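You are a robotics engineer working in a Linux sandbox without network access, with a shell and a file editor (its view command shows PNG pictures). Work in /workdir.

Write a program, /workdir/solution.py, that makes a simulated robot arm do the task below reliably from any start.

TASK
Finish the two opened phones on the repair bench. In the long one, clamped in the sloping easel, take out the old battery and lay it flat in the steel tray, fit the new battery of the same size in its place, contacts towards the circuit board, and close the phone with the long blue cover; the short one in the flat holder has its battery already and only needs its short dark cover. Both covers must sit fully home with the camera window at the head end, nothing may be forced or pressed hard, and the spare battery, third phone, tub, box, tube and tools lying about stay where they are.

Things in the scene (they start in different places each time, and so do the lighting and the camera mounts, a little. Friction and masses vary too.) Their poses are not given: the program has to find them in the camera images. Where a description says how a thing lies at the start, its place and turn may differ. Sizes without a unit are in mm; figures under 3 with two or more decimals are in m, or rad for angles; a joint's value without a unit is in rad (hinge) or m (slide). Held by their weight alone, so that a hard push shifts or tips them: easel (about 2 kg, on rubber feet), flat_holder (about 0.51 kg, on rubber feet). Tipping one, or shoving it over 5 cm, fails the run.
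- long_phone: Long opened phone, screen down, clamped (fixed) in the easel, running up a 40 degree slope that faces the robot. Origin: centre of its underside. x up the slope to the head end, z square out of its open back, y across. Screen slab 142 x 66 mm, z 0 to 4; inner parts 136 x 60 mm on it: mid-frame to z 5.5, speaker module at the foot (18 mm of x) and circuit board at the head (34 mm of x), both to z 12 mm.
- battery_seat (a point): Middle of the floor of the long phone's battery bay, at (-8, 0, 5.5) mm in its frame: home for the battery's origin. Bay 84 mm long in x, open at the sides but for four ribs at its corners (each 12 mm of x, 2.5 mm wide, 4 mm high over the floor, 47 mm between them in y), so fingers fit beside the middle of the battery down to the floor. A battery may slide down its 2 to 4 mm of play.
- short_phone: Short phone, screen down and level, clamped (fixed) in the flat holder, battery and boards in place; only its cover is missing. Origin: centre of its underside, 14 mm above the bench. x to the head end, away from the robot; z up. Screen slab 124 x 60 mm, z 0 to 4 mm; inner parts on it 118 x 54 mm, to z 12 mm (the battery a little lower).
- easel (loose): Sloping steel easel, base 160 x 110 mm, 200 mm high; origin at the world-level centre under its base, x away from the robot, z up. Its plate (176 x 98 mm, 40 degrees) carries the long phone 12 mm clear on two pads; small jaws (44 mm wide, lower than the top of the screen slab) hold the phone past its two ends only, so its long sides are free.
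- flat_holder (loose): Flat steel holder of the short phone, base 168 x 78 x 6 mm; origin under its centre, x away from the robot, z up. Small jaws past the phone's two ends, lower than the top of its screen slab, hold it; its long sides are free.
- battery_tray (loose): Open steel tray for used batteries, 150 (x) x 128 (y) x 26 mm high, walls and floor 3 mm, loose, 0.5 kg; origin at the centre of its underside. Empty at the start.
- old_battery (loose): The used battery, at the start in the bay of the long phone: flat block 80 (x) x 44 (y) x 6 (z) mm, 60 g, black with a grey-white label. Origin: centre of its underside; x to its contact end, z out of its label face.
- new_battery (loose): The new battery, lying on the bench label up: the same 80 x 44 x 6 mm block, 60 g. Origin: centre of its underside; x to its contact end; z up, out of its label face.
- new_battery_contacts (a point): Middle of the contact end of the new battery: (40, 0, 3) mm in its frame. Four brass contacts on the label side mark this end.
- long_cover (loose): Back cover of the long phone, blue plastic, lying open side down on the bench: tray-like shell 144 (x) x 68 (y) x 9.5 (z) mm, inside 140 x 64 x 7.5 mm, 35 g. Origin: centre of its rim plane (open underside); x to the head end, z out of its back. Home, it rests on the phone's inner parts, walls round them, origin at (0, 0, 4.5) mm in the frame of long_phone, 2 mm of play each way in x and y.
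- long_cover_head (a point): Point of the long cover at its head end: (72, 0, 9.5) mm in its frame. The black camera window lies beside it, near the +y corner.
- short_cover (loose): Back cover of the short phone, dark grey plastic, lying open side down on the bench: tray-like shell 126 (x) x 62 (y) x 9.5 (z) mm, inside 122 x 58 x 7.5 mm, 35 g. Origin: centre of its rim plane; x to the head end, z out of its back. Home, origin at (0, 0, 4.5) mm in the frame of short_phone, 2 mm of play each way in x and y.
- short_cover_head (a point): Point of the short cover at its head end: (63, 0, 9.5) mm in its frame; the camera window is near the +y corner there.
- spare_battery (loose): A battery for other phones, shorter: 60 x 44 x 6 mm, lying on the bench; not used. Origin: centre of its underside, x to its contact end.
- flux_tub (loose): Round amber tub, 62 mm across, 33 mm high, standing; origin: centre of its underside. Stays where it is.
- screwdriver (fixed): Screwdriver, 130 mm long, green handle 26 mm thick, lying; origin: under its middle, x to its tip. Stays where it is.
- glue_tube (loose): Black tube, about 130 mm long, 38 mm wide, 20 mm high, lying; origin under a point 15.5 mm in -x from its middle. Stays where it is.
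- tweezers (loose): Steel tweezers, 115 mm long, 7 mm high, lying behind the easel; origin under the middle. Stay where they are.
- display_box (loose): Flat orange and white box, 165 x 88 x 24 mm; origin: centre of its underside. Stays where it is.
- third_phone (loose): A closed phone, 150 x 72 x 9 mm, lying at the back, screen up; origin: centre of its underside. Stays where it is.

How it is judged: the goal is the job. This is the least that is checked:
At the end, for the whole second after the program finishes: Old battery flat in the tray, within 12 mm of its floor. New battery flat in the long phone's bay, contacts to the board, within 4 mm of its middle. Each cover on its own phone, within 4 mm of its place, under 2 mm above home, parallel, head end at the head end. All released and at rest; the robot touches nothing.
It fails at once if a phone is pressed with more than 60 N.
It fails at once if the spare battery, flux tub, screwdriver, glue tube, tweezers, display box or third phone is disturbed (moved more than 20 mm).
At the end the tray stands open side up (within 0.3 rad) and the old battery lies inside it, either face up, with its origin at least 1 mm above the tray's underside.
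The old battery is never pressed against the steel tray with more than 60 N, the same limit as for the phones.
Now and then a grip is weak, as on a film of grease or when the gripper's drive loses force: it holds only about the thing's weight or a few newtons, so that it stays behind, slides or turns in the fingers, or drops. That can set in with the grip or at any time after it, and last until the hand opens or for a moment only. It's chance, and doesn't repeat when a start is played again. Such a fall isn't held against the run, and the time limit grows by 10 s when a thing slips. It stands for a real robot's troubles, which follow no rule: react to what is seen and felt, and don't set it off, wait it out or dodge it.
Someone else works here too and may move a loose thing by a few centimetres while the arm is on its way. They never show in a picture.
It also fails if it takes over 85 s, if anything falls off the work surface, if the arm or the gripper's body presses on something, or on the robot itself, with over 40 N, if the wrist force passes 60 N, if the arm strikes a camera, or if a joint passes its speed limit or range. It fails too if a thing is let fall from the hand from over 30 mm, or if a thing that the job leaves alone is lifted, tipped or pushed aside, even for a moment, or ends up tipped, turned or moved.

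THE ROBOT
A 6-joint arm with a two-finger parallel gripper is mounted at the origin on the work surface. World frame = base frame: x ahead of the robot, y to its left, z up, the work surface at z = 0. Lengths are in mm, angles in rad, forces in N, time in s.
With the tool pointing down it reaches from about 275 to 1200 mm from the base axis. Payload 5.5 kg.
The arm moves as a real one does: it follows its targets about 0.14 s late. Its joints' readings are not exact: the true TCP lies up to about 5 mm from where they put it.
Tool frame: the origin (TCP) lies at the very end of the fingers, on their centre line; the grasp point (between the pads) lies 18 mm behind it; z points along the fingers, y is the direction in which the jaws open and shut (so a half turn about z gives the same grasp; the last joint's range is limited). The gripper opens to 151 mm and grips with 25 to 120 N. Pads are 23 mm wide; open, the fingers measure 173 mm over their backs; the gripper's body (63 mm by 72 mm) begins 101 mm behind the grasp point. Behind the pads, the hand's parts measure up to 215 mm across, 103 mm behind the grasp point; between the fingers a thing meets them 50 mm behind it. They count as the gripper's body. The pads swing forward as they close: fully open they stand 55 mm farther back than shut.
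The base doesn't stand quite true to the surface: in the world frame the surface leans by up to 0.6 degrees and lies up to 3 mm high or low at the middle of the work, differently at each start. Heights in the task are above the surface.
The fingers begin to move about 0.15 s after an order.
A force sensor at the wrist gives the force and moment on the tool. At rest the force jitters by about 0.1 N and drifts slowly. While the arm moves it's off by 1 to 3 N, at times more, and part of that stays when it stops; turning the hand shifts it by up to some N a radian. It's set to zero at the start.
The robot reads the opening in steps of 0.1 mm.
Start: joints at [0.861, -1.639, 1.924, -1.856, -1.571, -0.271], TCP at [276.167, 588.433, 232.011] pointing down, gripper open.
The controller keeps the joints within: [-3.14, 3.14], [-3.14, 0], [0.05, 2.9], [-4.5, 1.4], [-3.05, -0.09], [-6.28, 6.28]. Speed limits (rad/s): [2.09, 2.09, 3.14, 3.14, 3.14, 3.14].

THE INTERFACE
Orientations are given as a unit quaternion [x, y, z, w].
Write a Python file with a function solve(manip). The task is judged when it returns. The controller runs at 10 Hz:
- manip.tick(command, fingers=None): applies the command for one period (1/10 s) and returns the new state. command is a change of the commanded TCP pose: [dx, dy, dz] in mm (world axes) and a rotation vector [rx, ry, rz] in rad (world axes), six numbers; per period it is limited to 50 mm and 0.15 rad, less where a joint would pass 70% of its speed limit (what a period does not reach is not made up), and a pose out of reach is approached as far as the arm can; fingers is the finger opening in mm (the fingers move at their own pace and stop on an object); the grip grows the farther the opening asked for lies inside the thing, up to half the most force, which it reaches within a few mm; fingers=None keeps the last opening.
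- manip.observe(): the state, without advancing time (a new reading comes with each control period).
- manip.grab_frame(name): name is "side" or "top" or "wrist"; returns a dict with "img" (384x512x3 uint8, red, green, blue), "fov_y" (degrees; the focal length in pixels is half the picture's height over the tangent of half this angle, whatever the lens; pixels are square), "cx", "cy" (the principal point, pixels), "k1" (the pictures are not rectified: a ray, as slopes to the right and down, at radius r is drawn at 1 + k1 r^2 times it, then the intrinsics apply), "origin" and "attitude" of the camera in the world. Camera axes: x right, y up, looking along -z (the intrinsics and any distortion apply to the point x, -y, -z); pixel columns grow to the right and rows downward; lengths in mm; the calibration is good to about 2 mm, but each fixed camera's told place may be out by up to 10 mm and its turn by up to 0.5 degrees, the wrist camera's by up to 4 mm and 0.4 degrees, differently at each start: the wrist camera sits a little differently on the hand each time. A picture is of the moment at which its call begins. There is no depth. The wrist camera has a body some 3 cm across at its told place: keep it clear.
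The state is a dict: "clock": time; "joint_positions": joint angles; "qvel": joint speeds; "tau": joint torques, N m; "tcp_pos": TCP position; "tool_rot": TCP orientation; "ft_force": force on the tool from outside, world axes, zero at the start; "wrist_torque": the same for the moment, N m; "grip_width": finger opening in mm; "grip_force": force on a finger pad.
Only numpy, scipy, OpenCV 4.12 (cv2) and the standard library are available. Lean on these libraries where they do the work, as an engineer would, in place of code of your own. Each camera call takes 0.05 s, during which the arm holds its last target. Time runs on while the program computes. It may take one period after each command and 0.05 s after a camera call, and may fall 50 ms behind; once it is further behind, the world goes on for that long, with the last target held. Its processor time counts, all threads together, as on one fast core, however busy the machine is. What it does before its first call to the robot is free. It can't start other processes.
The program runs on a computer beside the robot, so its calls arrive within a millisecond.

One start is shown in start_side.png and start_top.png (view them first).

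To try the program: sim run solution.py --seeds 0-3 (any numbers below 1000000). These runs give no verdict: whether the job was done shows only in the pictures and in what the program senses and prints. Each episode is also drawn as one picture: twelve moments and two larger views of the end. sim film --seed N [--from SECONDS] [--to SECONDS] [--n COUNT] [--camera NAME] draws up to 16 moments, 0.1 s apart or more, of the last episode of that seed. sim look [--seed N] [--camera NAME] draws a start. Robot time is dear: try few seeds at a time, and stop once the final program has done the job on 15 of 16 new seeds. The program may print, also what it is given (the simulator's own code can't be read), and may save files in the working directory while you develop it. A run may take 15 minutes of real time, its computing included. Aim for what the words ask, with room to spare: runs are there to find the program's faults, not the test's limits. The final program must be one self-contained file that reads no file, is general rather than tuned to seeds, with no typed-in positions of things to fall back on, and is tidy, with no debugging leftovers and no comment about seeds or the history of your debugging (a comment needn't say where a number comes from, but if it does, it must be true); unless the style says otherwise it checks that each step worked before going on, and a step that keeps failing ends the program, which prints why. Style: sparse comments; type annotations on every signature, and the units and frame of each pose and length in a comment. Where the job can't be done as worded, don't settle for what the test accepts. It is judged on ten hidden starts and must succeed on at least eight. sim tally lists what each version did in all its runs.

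View /workdir/start_side.png

View /workdir/start_top.png

```bash
cd /workdir; ls -la; sim --help; sim run --help; sim look --help; sim film --help; nproc; python3 -V
```

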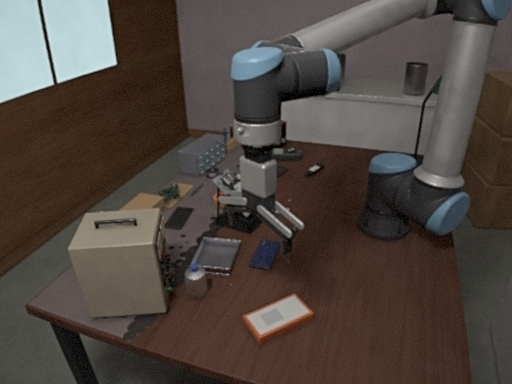

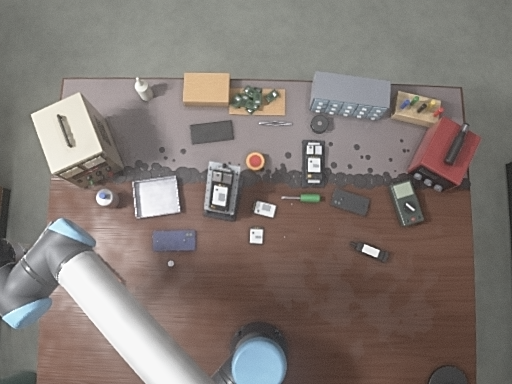

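```text
total 564
drwxr-xr-x  3 agent agent   4096 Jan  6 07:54 .
drwxr-xr-x 23 root  root    4096 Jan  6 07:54 ..
drwxr-xr-x  2 agent agent   4096 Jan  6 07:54 pics
-rw-r--r--  1 agent agent 282998 Jan  1  1970 start_side.png
-rw-r--r--  1 agent agent 277163 Jan  1  1970 start_top.png
usage: sim [-h] {run,look,film,tally} ...

positional arguments:
  {run,look,film,tally}

options:
  -h, --help            show this help message and exit
usage: sim run [-h] [--seeds SEEDS] [--film] program

positional arguments:
  program

options:
  -h, --help     show this help message and exit
  --seeds SEEDS
  --film
usage: sim look [-h] [--seed SEED] [--camera CAMERA]

options:
  -h, --help       show this help message and exit
  --seed SEED
  --camera CAMERA
usage: sim film [-h] [--seed SEED] [--from START] [--to STOP] [--n N]
                [--camera CAMERA]

options:
  -h, --help       show this help message and exit
  --seed SEED
  --from START
  --to STOP
  --n N
  --camera CAMERA
4
Python 3.13.15
```

```bash
cd /workdir; for s in 0 1 2 3 4 5; do sim look --seed $s --camera top; done; sim look --seed 0 --camera wrist; sim look --seed 1; ls pics; python3 -c "import cv2,scipy,numpy;print(cv2.__version__,scipy.__version__,numpy.__version__)"; python3 -c "import matplotlib"; sim tally
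```

```text
picture: /workdir/pics/look_1.png
picture: /workdir/pics/look_2.png
picture: /workdir/pics/look_3.png
picture: /workdir/pics/look_4.png
picture: /workdir/pics/look_5.png
picture: /workdir/pics/look_6.png
picture: /workdir/pics/look_7.png
picture: /workdir/pics/look_8.png
look_1.png
look_2.png
look_3.png
look_4.png
look_5.png
look_6.png
look_7.png
look_8.png
4.12.0 1.16.1 2.3.5
no runs yet
Traceback (most recent call last):
  File "<string>", line 1, in <module>
    import matplotlib
ModuleNotFoundError: No module named 'matplotlib'
```

```bash
cd /workdir; python3 -c "
import cv2,numpy as np
I=[cv2.imread(f'pics/look_{i}.png') for i in range(1,9)]
print([i.shape for i in I])
J=[cv2.resize(i[50:330,20:490],None,fx=2,fy=2,interpolation=cv2.INTER_CUBIC) for i in I[:6]]
cv2.imwrite('pics/m.png',np.vstack([np.hstack(J[k:k+2]) for k in (0,2,4)]))
"
```

View /workdir/pics/m.png

View /workdir/pics/look_7.png

```text
[(384, 512, 3), (384, 512, 3), (384, 512, 3), (384, 512, 3), (384, 512, 3), (384, 512, 3), (384, 512, 3), (384, 512, 3)]
```

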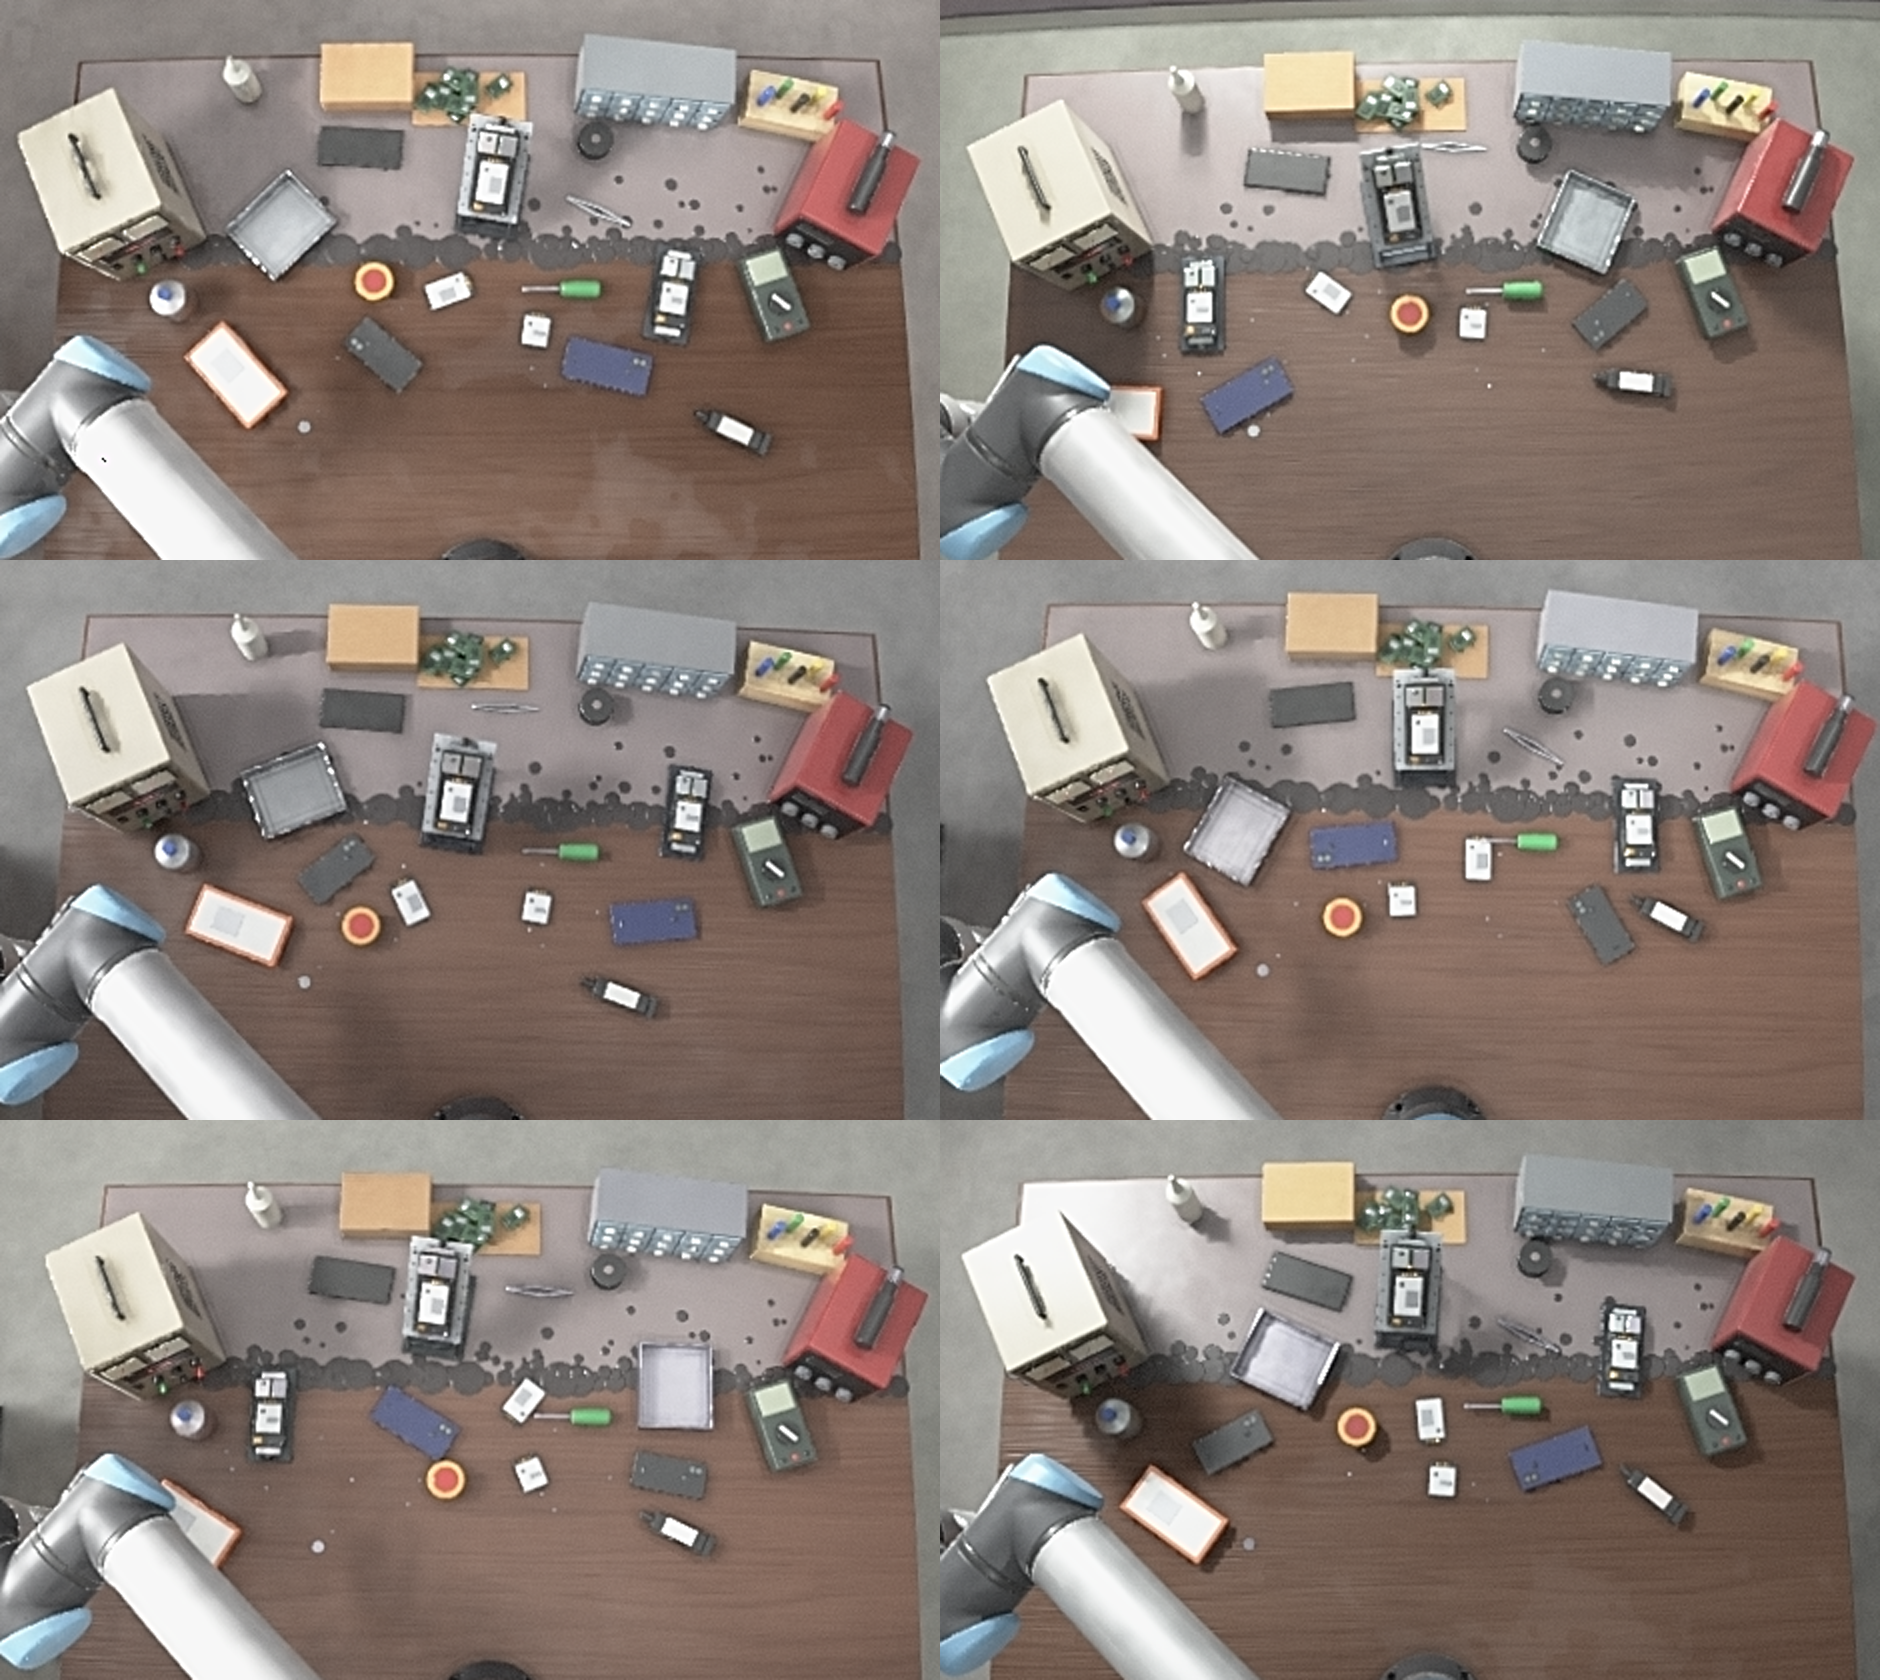

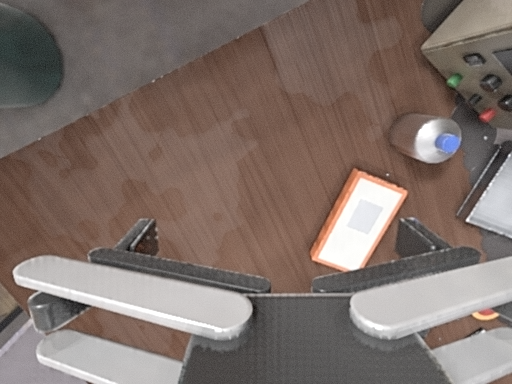

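```bash
cd /workdir; mkdir -p dev data; cat > dev/p0.py <<'E'
import numpy as np, pickle
from scipy.spatial.transform import Rotation as R
def solve(m):
    s=m.observe(); print(s)
    for n in ('top','side','wrist'):
        f=m.grab_frame(n); print(n,{k:v for k,v in f.items() if k!='img'})
    Rt=R.from_quat(s['tool_rot'])
    print(Rt.as_matrix().round(3))
    print(Rt.inv().apply(np.array(f['origin'])-s['tcp_pos']), (Rt.inv()*R.from_quat(f['attitude'])).as_matrix().round(3))
    for w in (120,100,80,60,44,20,0):
        for i in range(6):
            s=m.tick([0]*6,w); print(w,round(s['clock'],2),s['grip_width'],s['grip_force'],np.round(s['tcp_pos'],1),np.round(s['ft_force'],1))
        pickle.dump((m.grab_frame('wrist'),m.grab_frame('side'),s),open(f'data/fing{w}.pkl','wb'))
    for i in range(12):
        s=m.tick([0]*6,150); print(round(s['clock'],2),s['grip_width'])
    for i in range(16):
        s=m.tick([40 if i<6 else 0,-30 if i<6 else 0,0,0,0,0]); print(round(s['clock'],2),np.round(s['tcp_pos'],2),np.round(s['ft_force'],1),np.round(s['qvel'],2))
E
sim run dev/p0.py --seeds 0; ls data pics
```

```text
seed 0: ran (9.15 s)
  peaks (forces smoothed over 0.04 s; joint_speed as a share of its limit): {'wrist_N': 4.9, 'joint_speed': 0.37}
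  printed:
    {'clock': 0.0, 'joint_positions': array([ 0.86099542, -1.63870237,  1.92420875, -1.85629835, -1.57080062,
           -0.27101204]), 'qvel': array([ 1.34092747e-03, -1.04878636e-03, -3.74144396e-03, -7.57849472e-04,
           -2.77577088e-03, -3.35937122e-05]), 'tau': array([-1.05904293e-02, -4.04038115e+01, -4.72082858e+01, -4.53518481e+00,
           -2.29972454e-02,  5.54467613e-03]), 'tcp_pos': array([276.16568995, 588.42686147, 232.00631422]), 'tool_rot': array([ 8.44050762e-01,  5.36263285e-01, -1.45882642e-06,  2.68908422e-06]), 'ft_force': array([0., 0., 0.]), 'wrist_torque': array([-2.95309417e-05, -4.15509784e-04,  2.51346190e-04]), 'grip_force': 0.0, 'grip_width': 150.752}
    top {'fov_y': 46.50251433279299, 'cx': 254.78168074866906, 'cy': 195.09538803833195, 'k1': -0.1281011577553865, 'origin': array([ 261.43979035,   16.27974993, 1516.17835118]), 'attitude': array([-0.06054794,  0.05773008,  0.7083383 , -0.70089802])}
    side {'fov_y': 52.34789399577576, 'cx': 256.72440731489024, 'cy': 187.17331048777731, 'k1': -0.1213029739770724, 'origin': array([  38.69893667, 1272.20565154,  789.60840914]), 'attitude': array([-0.08601658,  0.51116336,  0.84037107, -0.1583971 ])}
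    wrist {'fov_y': 66.86660898492414, 'cx': 253.45120731716258, 'cy': 188.62505041698114, 'k1': 0.010862776389327847, 'origin': array([298.62285828, 668.75349331, 456.99555244]), 'attitude': array([-0.1526615 ,  0.03461059, -0.21494655,  0.96399925])}
    [[ 0.425  0.905  0.   ]
     [ 0.905 -0.425 -0.   ]
     [-0.     0.    -1.   ]]
    [  82.25661477  -13.79583795 -224.98971907] [[-0.     0.951  0.309]
     [ 1.    -0.     0.001]
     [ 0.001  0.309 -0.951]]
    120 0.25 150.752 0.0 [276.2 588.4 232. ] [-0.  -0.1 -0. ]
    120 0.35 146.384 0.0 [276.2 588.4 232. ] [0.  0.1 0. ]
    120 0.45 134.28799999999998 0.0 [276.2 588.4 232. ] [ 0.  -0.1  0. ]
    120 0.55 120.512 0.0 [276.2 588.4 232. ] [-0.1 -0.1 -0.4]
    120 0.65 119.952 0.0 [276.2 588.4 232. ] [-0.  -0.1  0.1]
    120 0.75 119.952 0.0 [276.2 588.4 232. ] [ 0.1 -0.1  0.1]
    100 0.95 119.952 0.0 [276.2 588.4 232. ] [-0.  -0.2  0. ]
    100 1.05 113.68 0.0 [276.2 588.4 232. ] [ 0.1 -0.1 -0.4]
    100 1.15 100.352 0.0 [276.2 588.4 232. ] [ 0.1 -0.1 -0.2]
    100 1.25 100.01599999999999 0.0 [276.2 588.4 232. ] [ 0.1 -0.1 -0.1]
    100 1.35 100.01599999999999 0.0 [276.2 588.4 232. ] [ 0.1 -0.2  0. ]
    100 1.45 100.01599999999999 0.0 [276.2 588.4 232. ] [ 0.1 -0.1  0. ]
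    80 1.65 100.01599999999999 0.0 [276.2 588.4 232. ] [ 0.1 -0.   0. ]
    80 1.75 93.63199999999999 0.0 [276.2 588.4 232. ] [ 0.3  0.  -0.4]
    80 1.85 80.304 0.0 [276.2 588.4 232. ] [ 0.2  0.  -0.2]
    80 1.95 79.968 0.0 [276.2 588.4 232. ] [ 0.3 -0.  -0. ]
    80 2.05 79.968 0.0 [276.2 588.4 232. ] [ 0.2 -0.1 -0.2]
    80 2.15 79.968 0.0 [276.2 588.4 232. ] [ 0.2 -0.  -0.2]
    60 2.35 79.968 0.0 [276.2 588.4 232. ] [ 0.2 -0.1 -0.1]
    60 2.45 73.696 0.0 [276.2 588.4 232. ] [ 0.2  0.1 -0.3]
    60 2.55 60.256 0.0 [276.2 588.4 232. ] [ 0.2 -0.1 -0.3]
    60 2.65 60.032000000000004 0.0 [276.2 588.4 232. ] [ 0.3 -0.  -0.2]
    60 2.75 60.032000000000004 0.0 [276.2 588.4 232. ] [ 0.1 -0.  -0.1]
    60 2.85 60.032000000000004 0.0 [276.2 588.4 232. ] [ 0.2 -0.1 -0.2]
    44 3.05 60.032000000000004 0.0 [276.2 588.4 232. ] [ 0.3 -0.1 -0.2]
    44 3.15 53.648 0.0 [276.2 588.4 232. ] [ 0.3 -0.1 -0.5]
    44 3.25 44.016 0.0 [276.2 588.4 232. ] [ 0.3 -0.1 -0.1]
    44 3.35 44.016 0.0 [276.2 588.4 232. ] [ 0.3 -0.  -0. ]
    44 3.45 44.016 0.0 [276.2 588.4 232. ] [ 0.3 -0.  -0.2]
    44 3.55 44.016 0.0 [276.2 588.4 232. ] [ 0.3 -0.1 -0.1]
    20 3.75 44.016 0.0 [276.2 588.4 232. ] [ 0.2 -0.  -0.2]
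    20 3.85 37.632 0.0 [276.2 588.4 232. ] [ 0.2 -0.  -0.2]
    20 3.95 21.728 0.0 [276.2 588.4 232. ] [ 0.2 -0.  -0.2]
    20 4.05 20.048 0.0 [276.2 588.4 232. ] [ 0.2 -0.  -0.2]
    20 4.15 20.048 0.0 [276.2 588.4 232. ] [ 0.1  0.1 -0.1]
    20 4.25 20.048 0.0 [276.2 588.4 232. ] [ 0.2  0.  -0.1]
    0 4.45 20.048 0.0 [276.2 588.4 232. ] [ 0.2  0.  -0.2]
    0 4.55 13.664 0.0 [276.2 588.4 232. ] [ 0.2  0.  -0.1]
    0 4.65 0.33599999999999997 0.0 [276.2 588.4 232. ] [ 0.2  0.  -0.1]
    0 4.75 0.0 0.0 [276.2 588.4 232. ] [ 0.2 -0.1 -0. ]
    0 4.85 0.0 0.0 [276.2 588.4 232. ] [ 0.2 -0.1 -0.2]
    0 4.95 -0.0 0.0 [276.2 588.4 232. ] [ 0.2  0.  -0.1]
    5.15 0.0
    5.25 6.384
    5.35 22.288
    5.45 38.303999999999995
    5.55 54.32
    5.65 70.336
    5.75 86.352
    5.85 102.368
    5.95 118.272
    6.05 133.61599999999999
    6.15 145.824
    6.25 149.968
    6.35 [282.37 584.   232.06] [-5.   3.1  0.5] [-0.34 -0.06  0.06  0.    0.   -0.35]
    6.45 [308.76 565.03 232.07] [-2.1  1.9 -0.4] [-0.65 -0.09  0.08  0.01 -0.   -0.64]
    6.55 [344.93 538.64 232.08] [-2.1 -0.4 -0.5] [-0.76 -0.05  0.05  0.01 -0.   -0.74]
    6.65 [383.9  509.78 232.08] [ 0.8 -0.1 -0.3] [-0.77  0.01 -0.01 -0.   -0.   -0.76]
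    6.75 [423.58 480.18 232.09] [-0.1 -0.2 -0.1] [-0.76  0.07 -0.07 -0.    0.   -0.75]
    6.85 [463.44 450.34 232.05] [1.  0.1 1. ] [-0.73  0.13 -0.12 -0.01  0.   -0.72]
    6.95 [497.18 424.42 232.11] [ 3.9 -3.1  0.5] [-0.41  0.1  -0.09 -0.01  0.   -0.4 ]
    7.05 [510.75 413.11 231.91] [ 1.4 -1.5  0.3] [-0.13  0.03 -0.03 -0.   -0.   -0.13]
    7.15 [514.7  409.69 231.93] [ 0.3 -0.1  0.4] [-0.04  0.   -0.01  0.    0.   -0.04]
    7.25 [515.77 408.77 231.97] [ 0.1  0.2 -0.6] [-0.01  0.   -0.   -0.    0.   -0.01]
    7.35 [516.06 408.52 231.99] [ 0.1  0.1 -0.2] [-0.  0. -0.  0. -0. -0.]
    7.45 [516.13 408.46 232.  ] [ 0.1  0.  -0.3] [-0.  0.  0. -0. -0. -0.]
    7.55 [516.15 408.44 232.01] [ 0.1  0.1 -0.3] [-0. -0. -0.  0. -0.  0.]
    7.65 [516.16 408.44 232.01] [ 0.1  0.1 -0.3] [-0.01 -0.    0.    0.   -0.   -0.  ]
    7.75 [516.16 408.43 232.01] [ 0.1  0.1 -0.4] [-0. -0. -0. -0. -0. -0.]
    7.85 [516.17 408.43 232.  ] [ 0.1  0.1 -0.4] [-0. -0.  0. -0. -0.  0.]
seed 0 drawn, picture: /workdir/pics/film_1_0.png
1 run
data:
fing0.pkl
fing100.pkl
fing120.pkl
fing20.pkl
fing44.pkl
fing60.pkl
fing80.pkl

pics:
film_1_0.png
look_1.png
look_2.png
look_3.png
look_4.png
look_5.png
look_6.png
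look_7.png
look_8.png
m.png
```

```bash
cd /workdir; cat > dev/p1.py <<'E'
import numpy as np, pickle
from scipy.spatial.transform import Rotation as R
def down(yaw,tilt=0):
    return R.from_euler('z',yaw)*R.from_euler('y',-tilt)*R.from_euler('x',np.pi)
def solve(m):
    s=m.observe(); P=np.array(s['tcp_pos']); Q=R.from_quat(s['tool_rot']); out=[]
    def go(p,q,w=None):
        nonlocal P,Q
        d=np.array(p)-P; r=(q*Q.inv()).as_rotvec()
        n=int(max(np.linalg.norm(d)/35,np.linalg.norm(r)/.1))+1
        for i in range(n): m.tick([*(d/n),*(r/n)],w)
        for i in range(5): s=m.tick([0]*6)
        P=np.array(p,float);Q=q
        out.append((m.grab_frame('wrist'),s)); print(np.round(s['tcp_pos'],1),np.round(s['joint_positions'],2),np.round(s['ft_force'],1))
    top=m.grab_frame('top')
    go([560,400,150],down(0),80)
    go([640,330,60],down(0))
    go([470,170,60],down(0))
    go([560,50,80],down(0),56)
    go([470,-200,60],down(0),80)
    go([570,-320,80],down(0))
    go([570,-320,80],down(1.2))
    go([520,-30,250],down(0),56)
    go([620,-30,260],down(0,.7))
    go([660,-30,230],down(0,.7))
    pickle.dump((top,out,m.grab_frame('side')),open('data/s0.pkl','wb'))
E
sim run dev/p1.py --seeds 0; python3 -c "
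import cv2,numpy as np,pickle
t,o,s=pickle.load(open('data/s0.pkl','rb'))
I=[f['img'][...,::-1] for f,_ in o]+[s['img'][...,::-1],pickle.load(open('data/fing0.pkl','rb'))[0]['img'][...,::-1]]
cv2.imwrite('pics/m.png',np.vstack([np.hstack(I[k:k+3]) for k in (0,3,6,9)]))
"
```

View /workdir/pics/m.png

```text
seed 0: ran (14.3 s)
  peaks (forces smoothed over 0.04 s; joint_speed as a share of its limit): {'wrist_N': 3.49, 'joint_speed': 0.44}
  printed:
    [559.9 400.  150. ] [ 0.36 -1.52  1.96 -2.01 -1.57  0.36] [ 7.  -6.1 -0.4]
    [639.9 330.   60. ] [ 0.23 -1.39  2.   -2.18 -1.57  0.23] [ 6.9 -6.3 -0.2]
    [470.1 170.1  60. ] [-0.01 -1.77  2.37 -2.17 -1.57 -0.01] [ 6.7 -6.3 -0.2]
    [560.   50.1  80. ] [-0.23 -1.68  2.25 -2.15 -1.57 -0.23] [ 6.6 -6.3 -0.4]
    [ 470.  -199.9   60. ] [-0.75 -1.75  2.35 -2.17 -1.57 -0.75] [ 7.  -6.2 -0.1]
    [ 569.9 -319.9   80. ] [-0.78 -1.52  2.1  -2.15 -1.57 -0.78] [ 6.9 -6.4 -0.2]
    [ 570. -320.   80.] [-0.78 -1.52  2.1  -2.15 -1.57 -1.98] [-1.   0.  -0.1]
    [520.  -30.1 250. ] [-0.4  -1.88  2.09 -1.77 -1.57 -0.4 ] [ 6.8 -6.3  0.1]
    [619.9 -30.  259.9] [-0.58 -2.1   2.48 -2.57 -1.21 -0.47] [ 5.5 -6.5  5.4]
    [659.9 -30.  230. ] [-0.52 -1.95  2.47 -2.72 -1.24 -0.41] [ 5.5 -6.2  5.7]
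seed 0 drawn, picture: /workdir/pics/film_2_0.png
1 run
```

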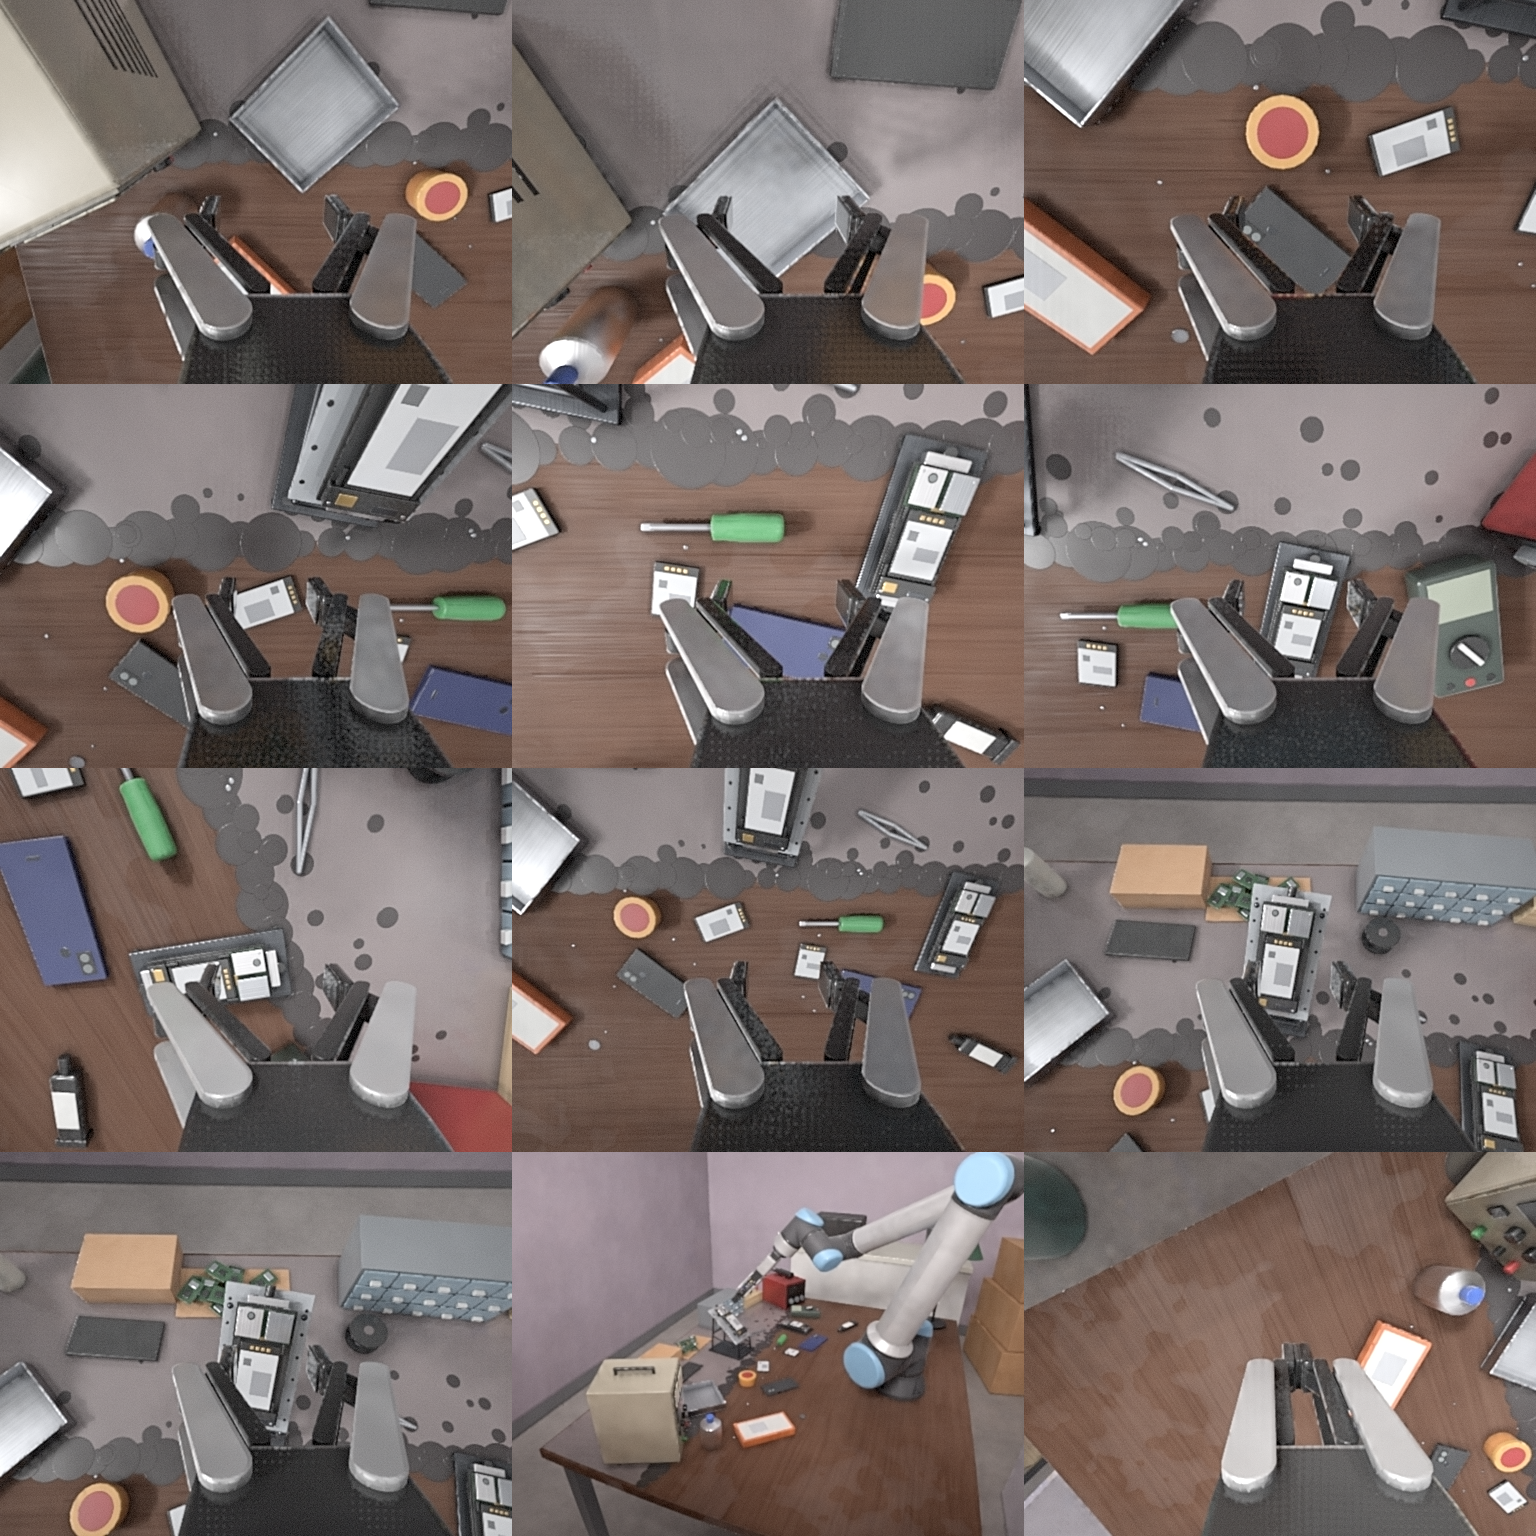

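```bash
cd /workdir; cat > dev/u.py <<'E'
import cv2,numpy as np,pickle
from scipy.spatial.transform import Rotation as R
def proj(f,P):
    c=(np.asarray(P)-f['origin'])@R.from_quat(f['attitude']).as_matrix()
    x=c[...,0]/-c[...,2];y=c[...,1]/c[...,2];k=1+f['k1']*(x*x+y*y);F=192/np.tan(np.radians(f['fov_y'])/2)
    return np.stack([F*x*k+f['cx'],F*y*k+f['cy']],-1)
def ray(f,uv):
    F=192/np.tan(np.radians(f['fov_y'])/2);d=(np.asarray(uv,float)-[f['cx'],f['cy']])/F;x=d.copy()
    for i in range(8): x=d/(1+f['k1']*(x*x).sum(-1,keepdims=True))
    v=np.stack([x[...,0],-x[...,1],-np.ones(x.shape[:-1])],-1)@R.from_quat(f['attitude']).as_matrix().T
    return v/np.linalg.norm(v,axis=-1,keepdims=True)
def hit(f,uv,z):
    v=ray(f,uv);return f['origin']+v*((z-f['origin'][2])/v[...,2])[...,None]
E
python3 -c "
import cv2,numpy as np,pickle
t,o,s=pickle.load(open('data/s0.pkl','rb'))
def c(i,x,y,w=128,h=128): return cv2.resize(o[i][0]['img'][y:y+h,x:x+w,::-1],(768,768),interpolation=cv2.INTER_CUBIC)
cv2.imwrite('pics/m.png',np.vstack([np.hstack([c(2,330,80),c(4,310,40,192,192)]),np.hstack([c(8,180,100,192,192),c(6,0,50,192,192)]),np.hstack([c(2,190,170),c(9,170,110,192,192)])]))
"
```

View /workdir/pics/m.png

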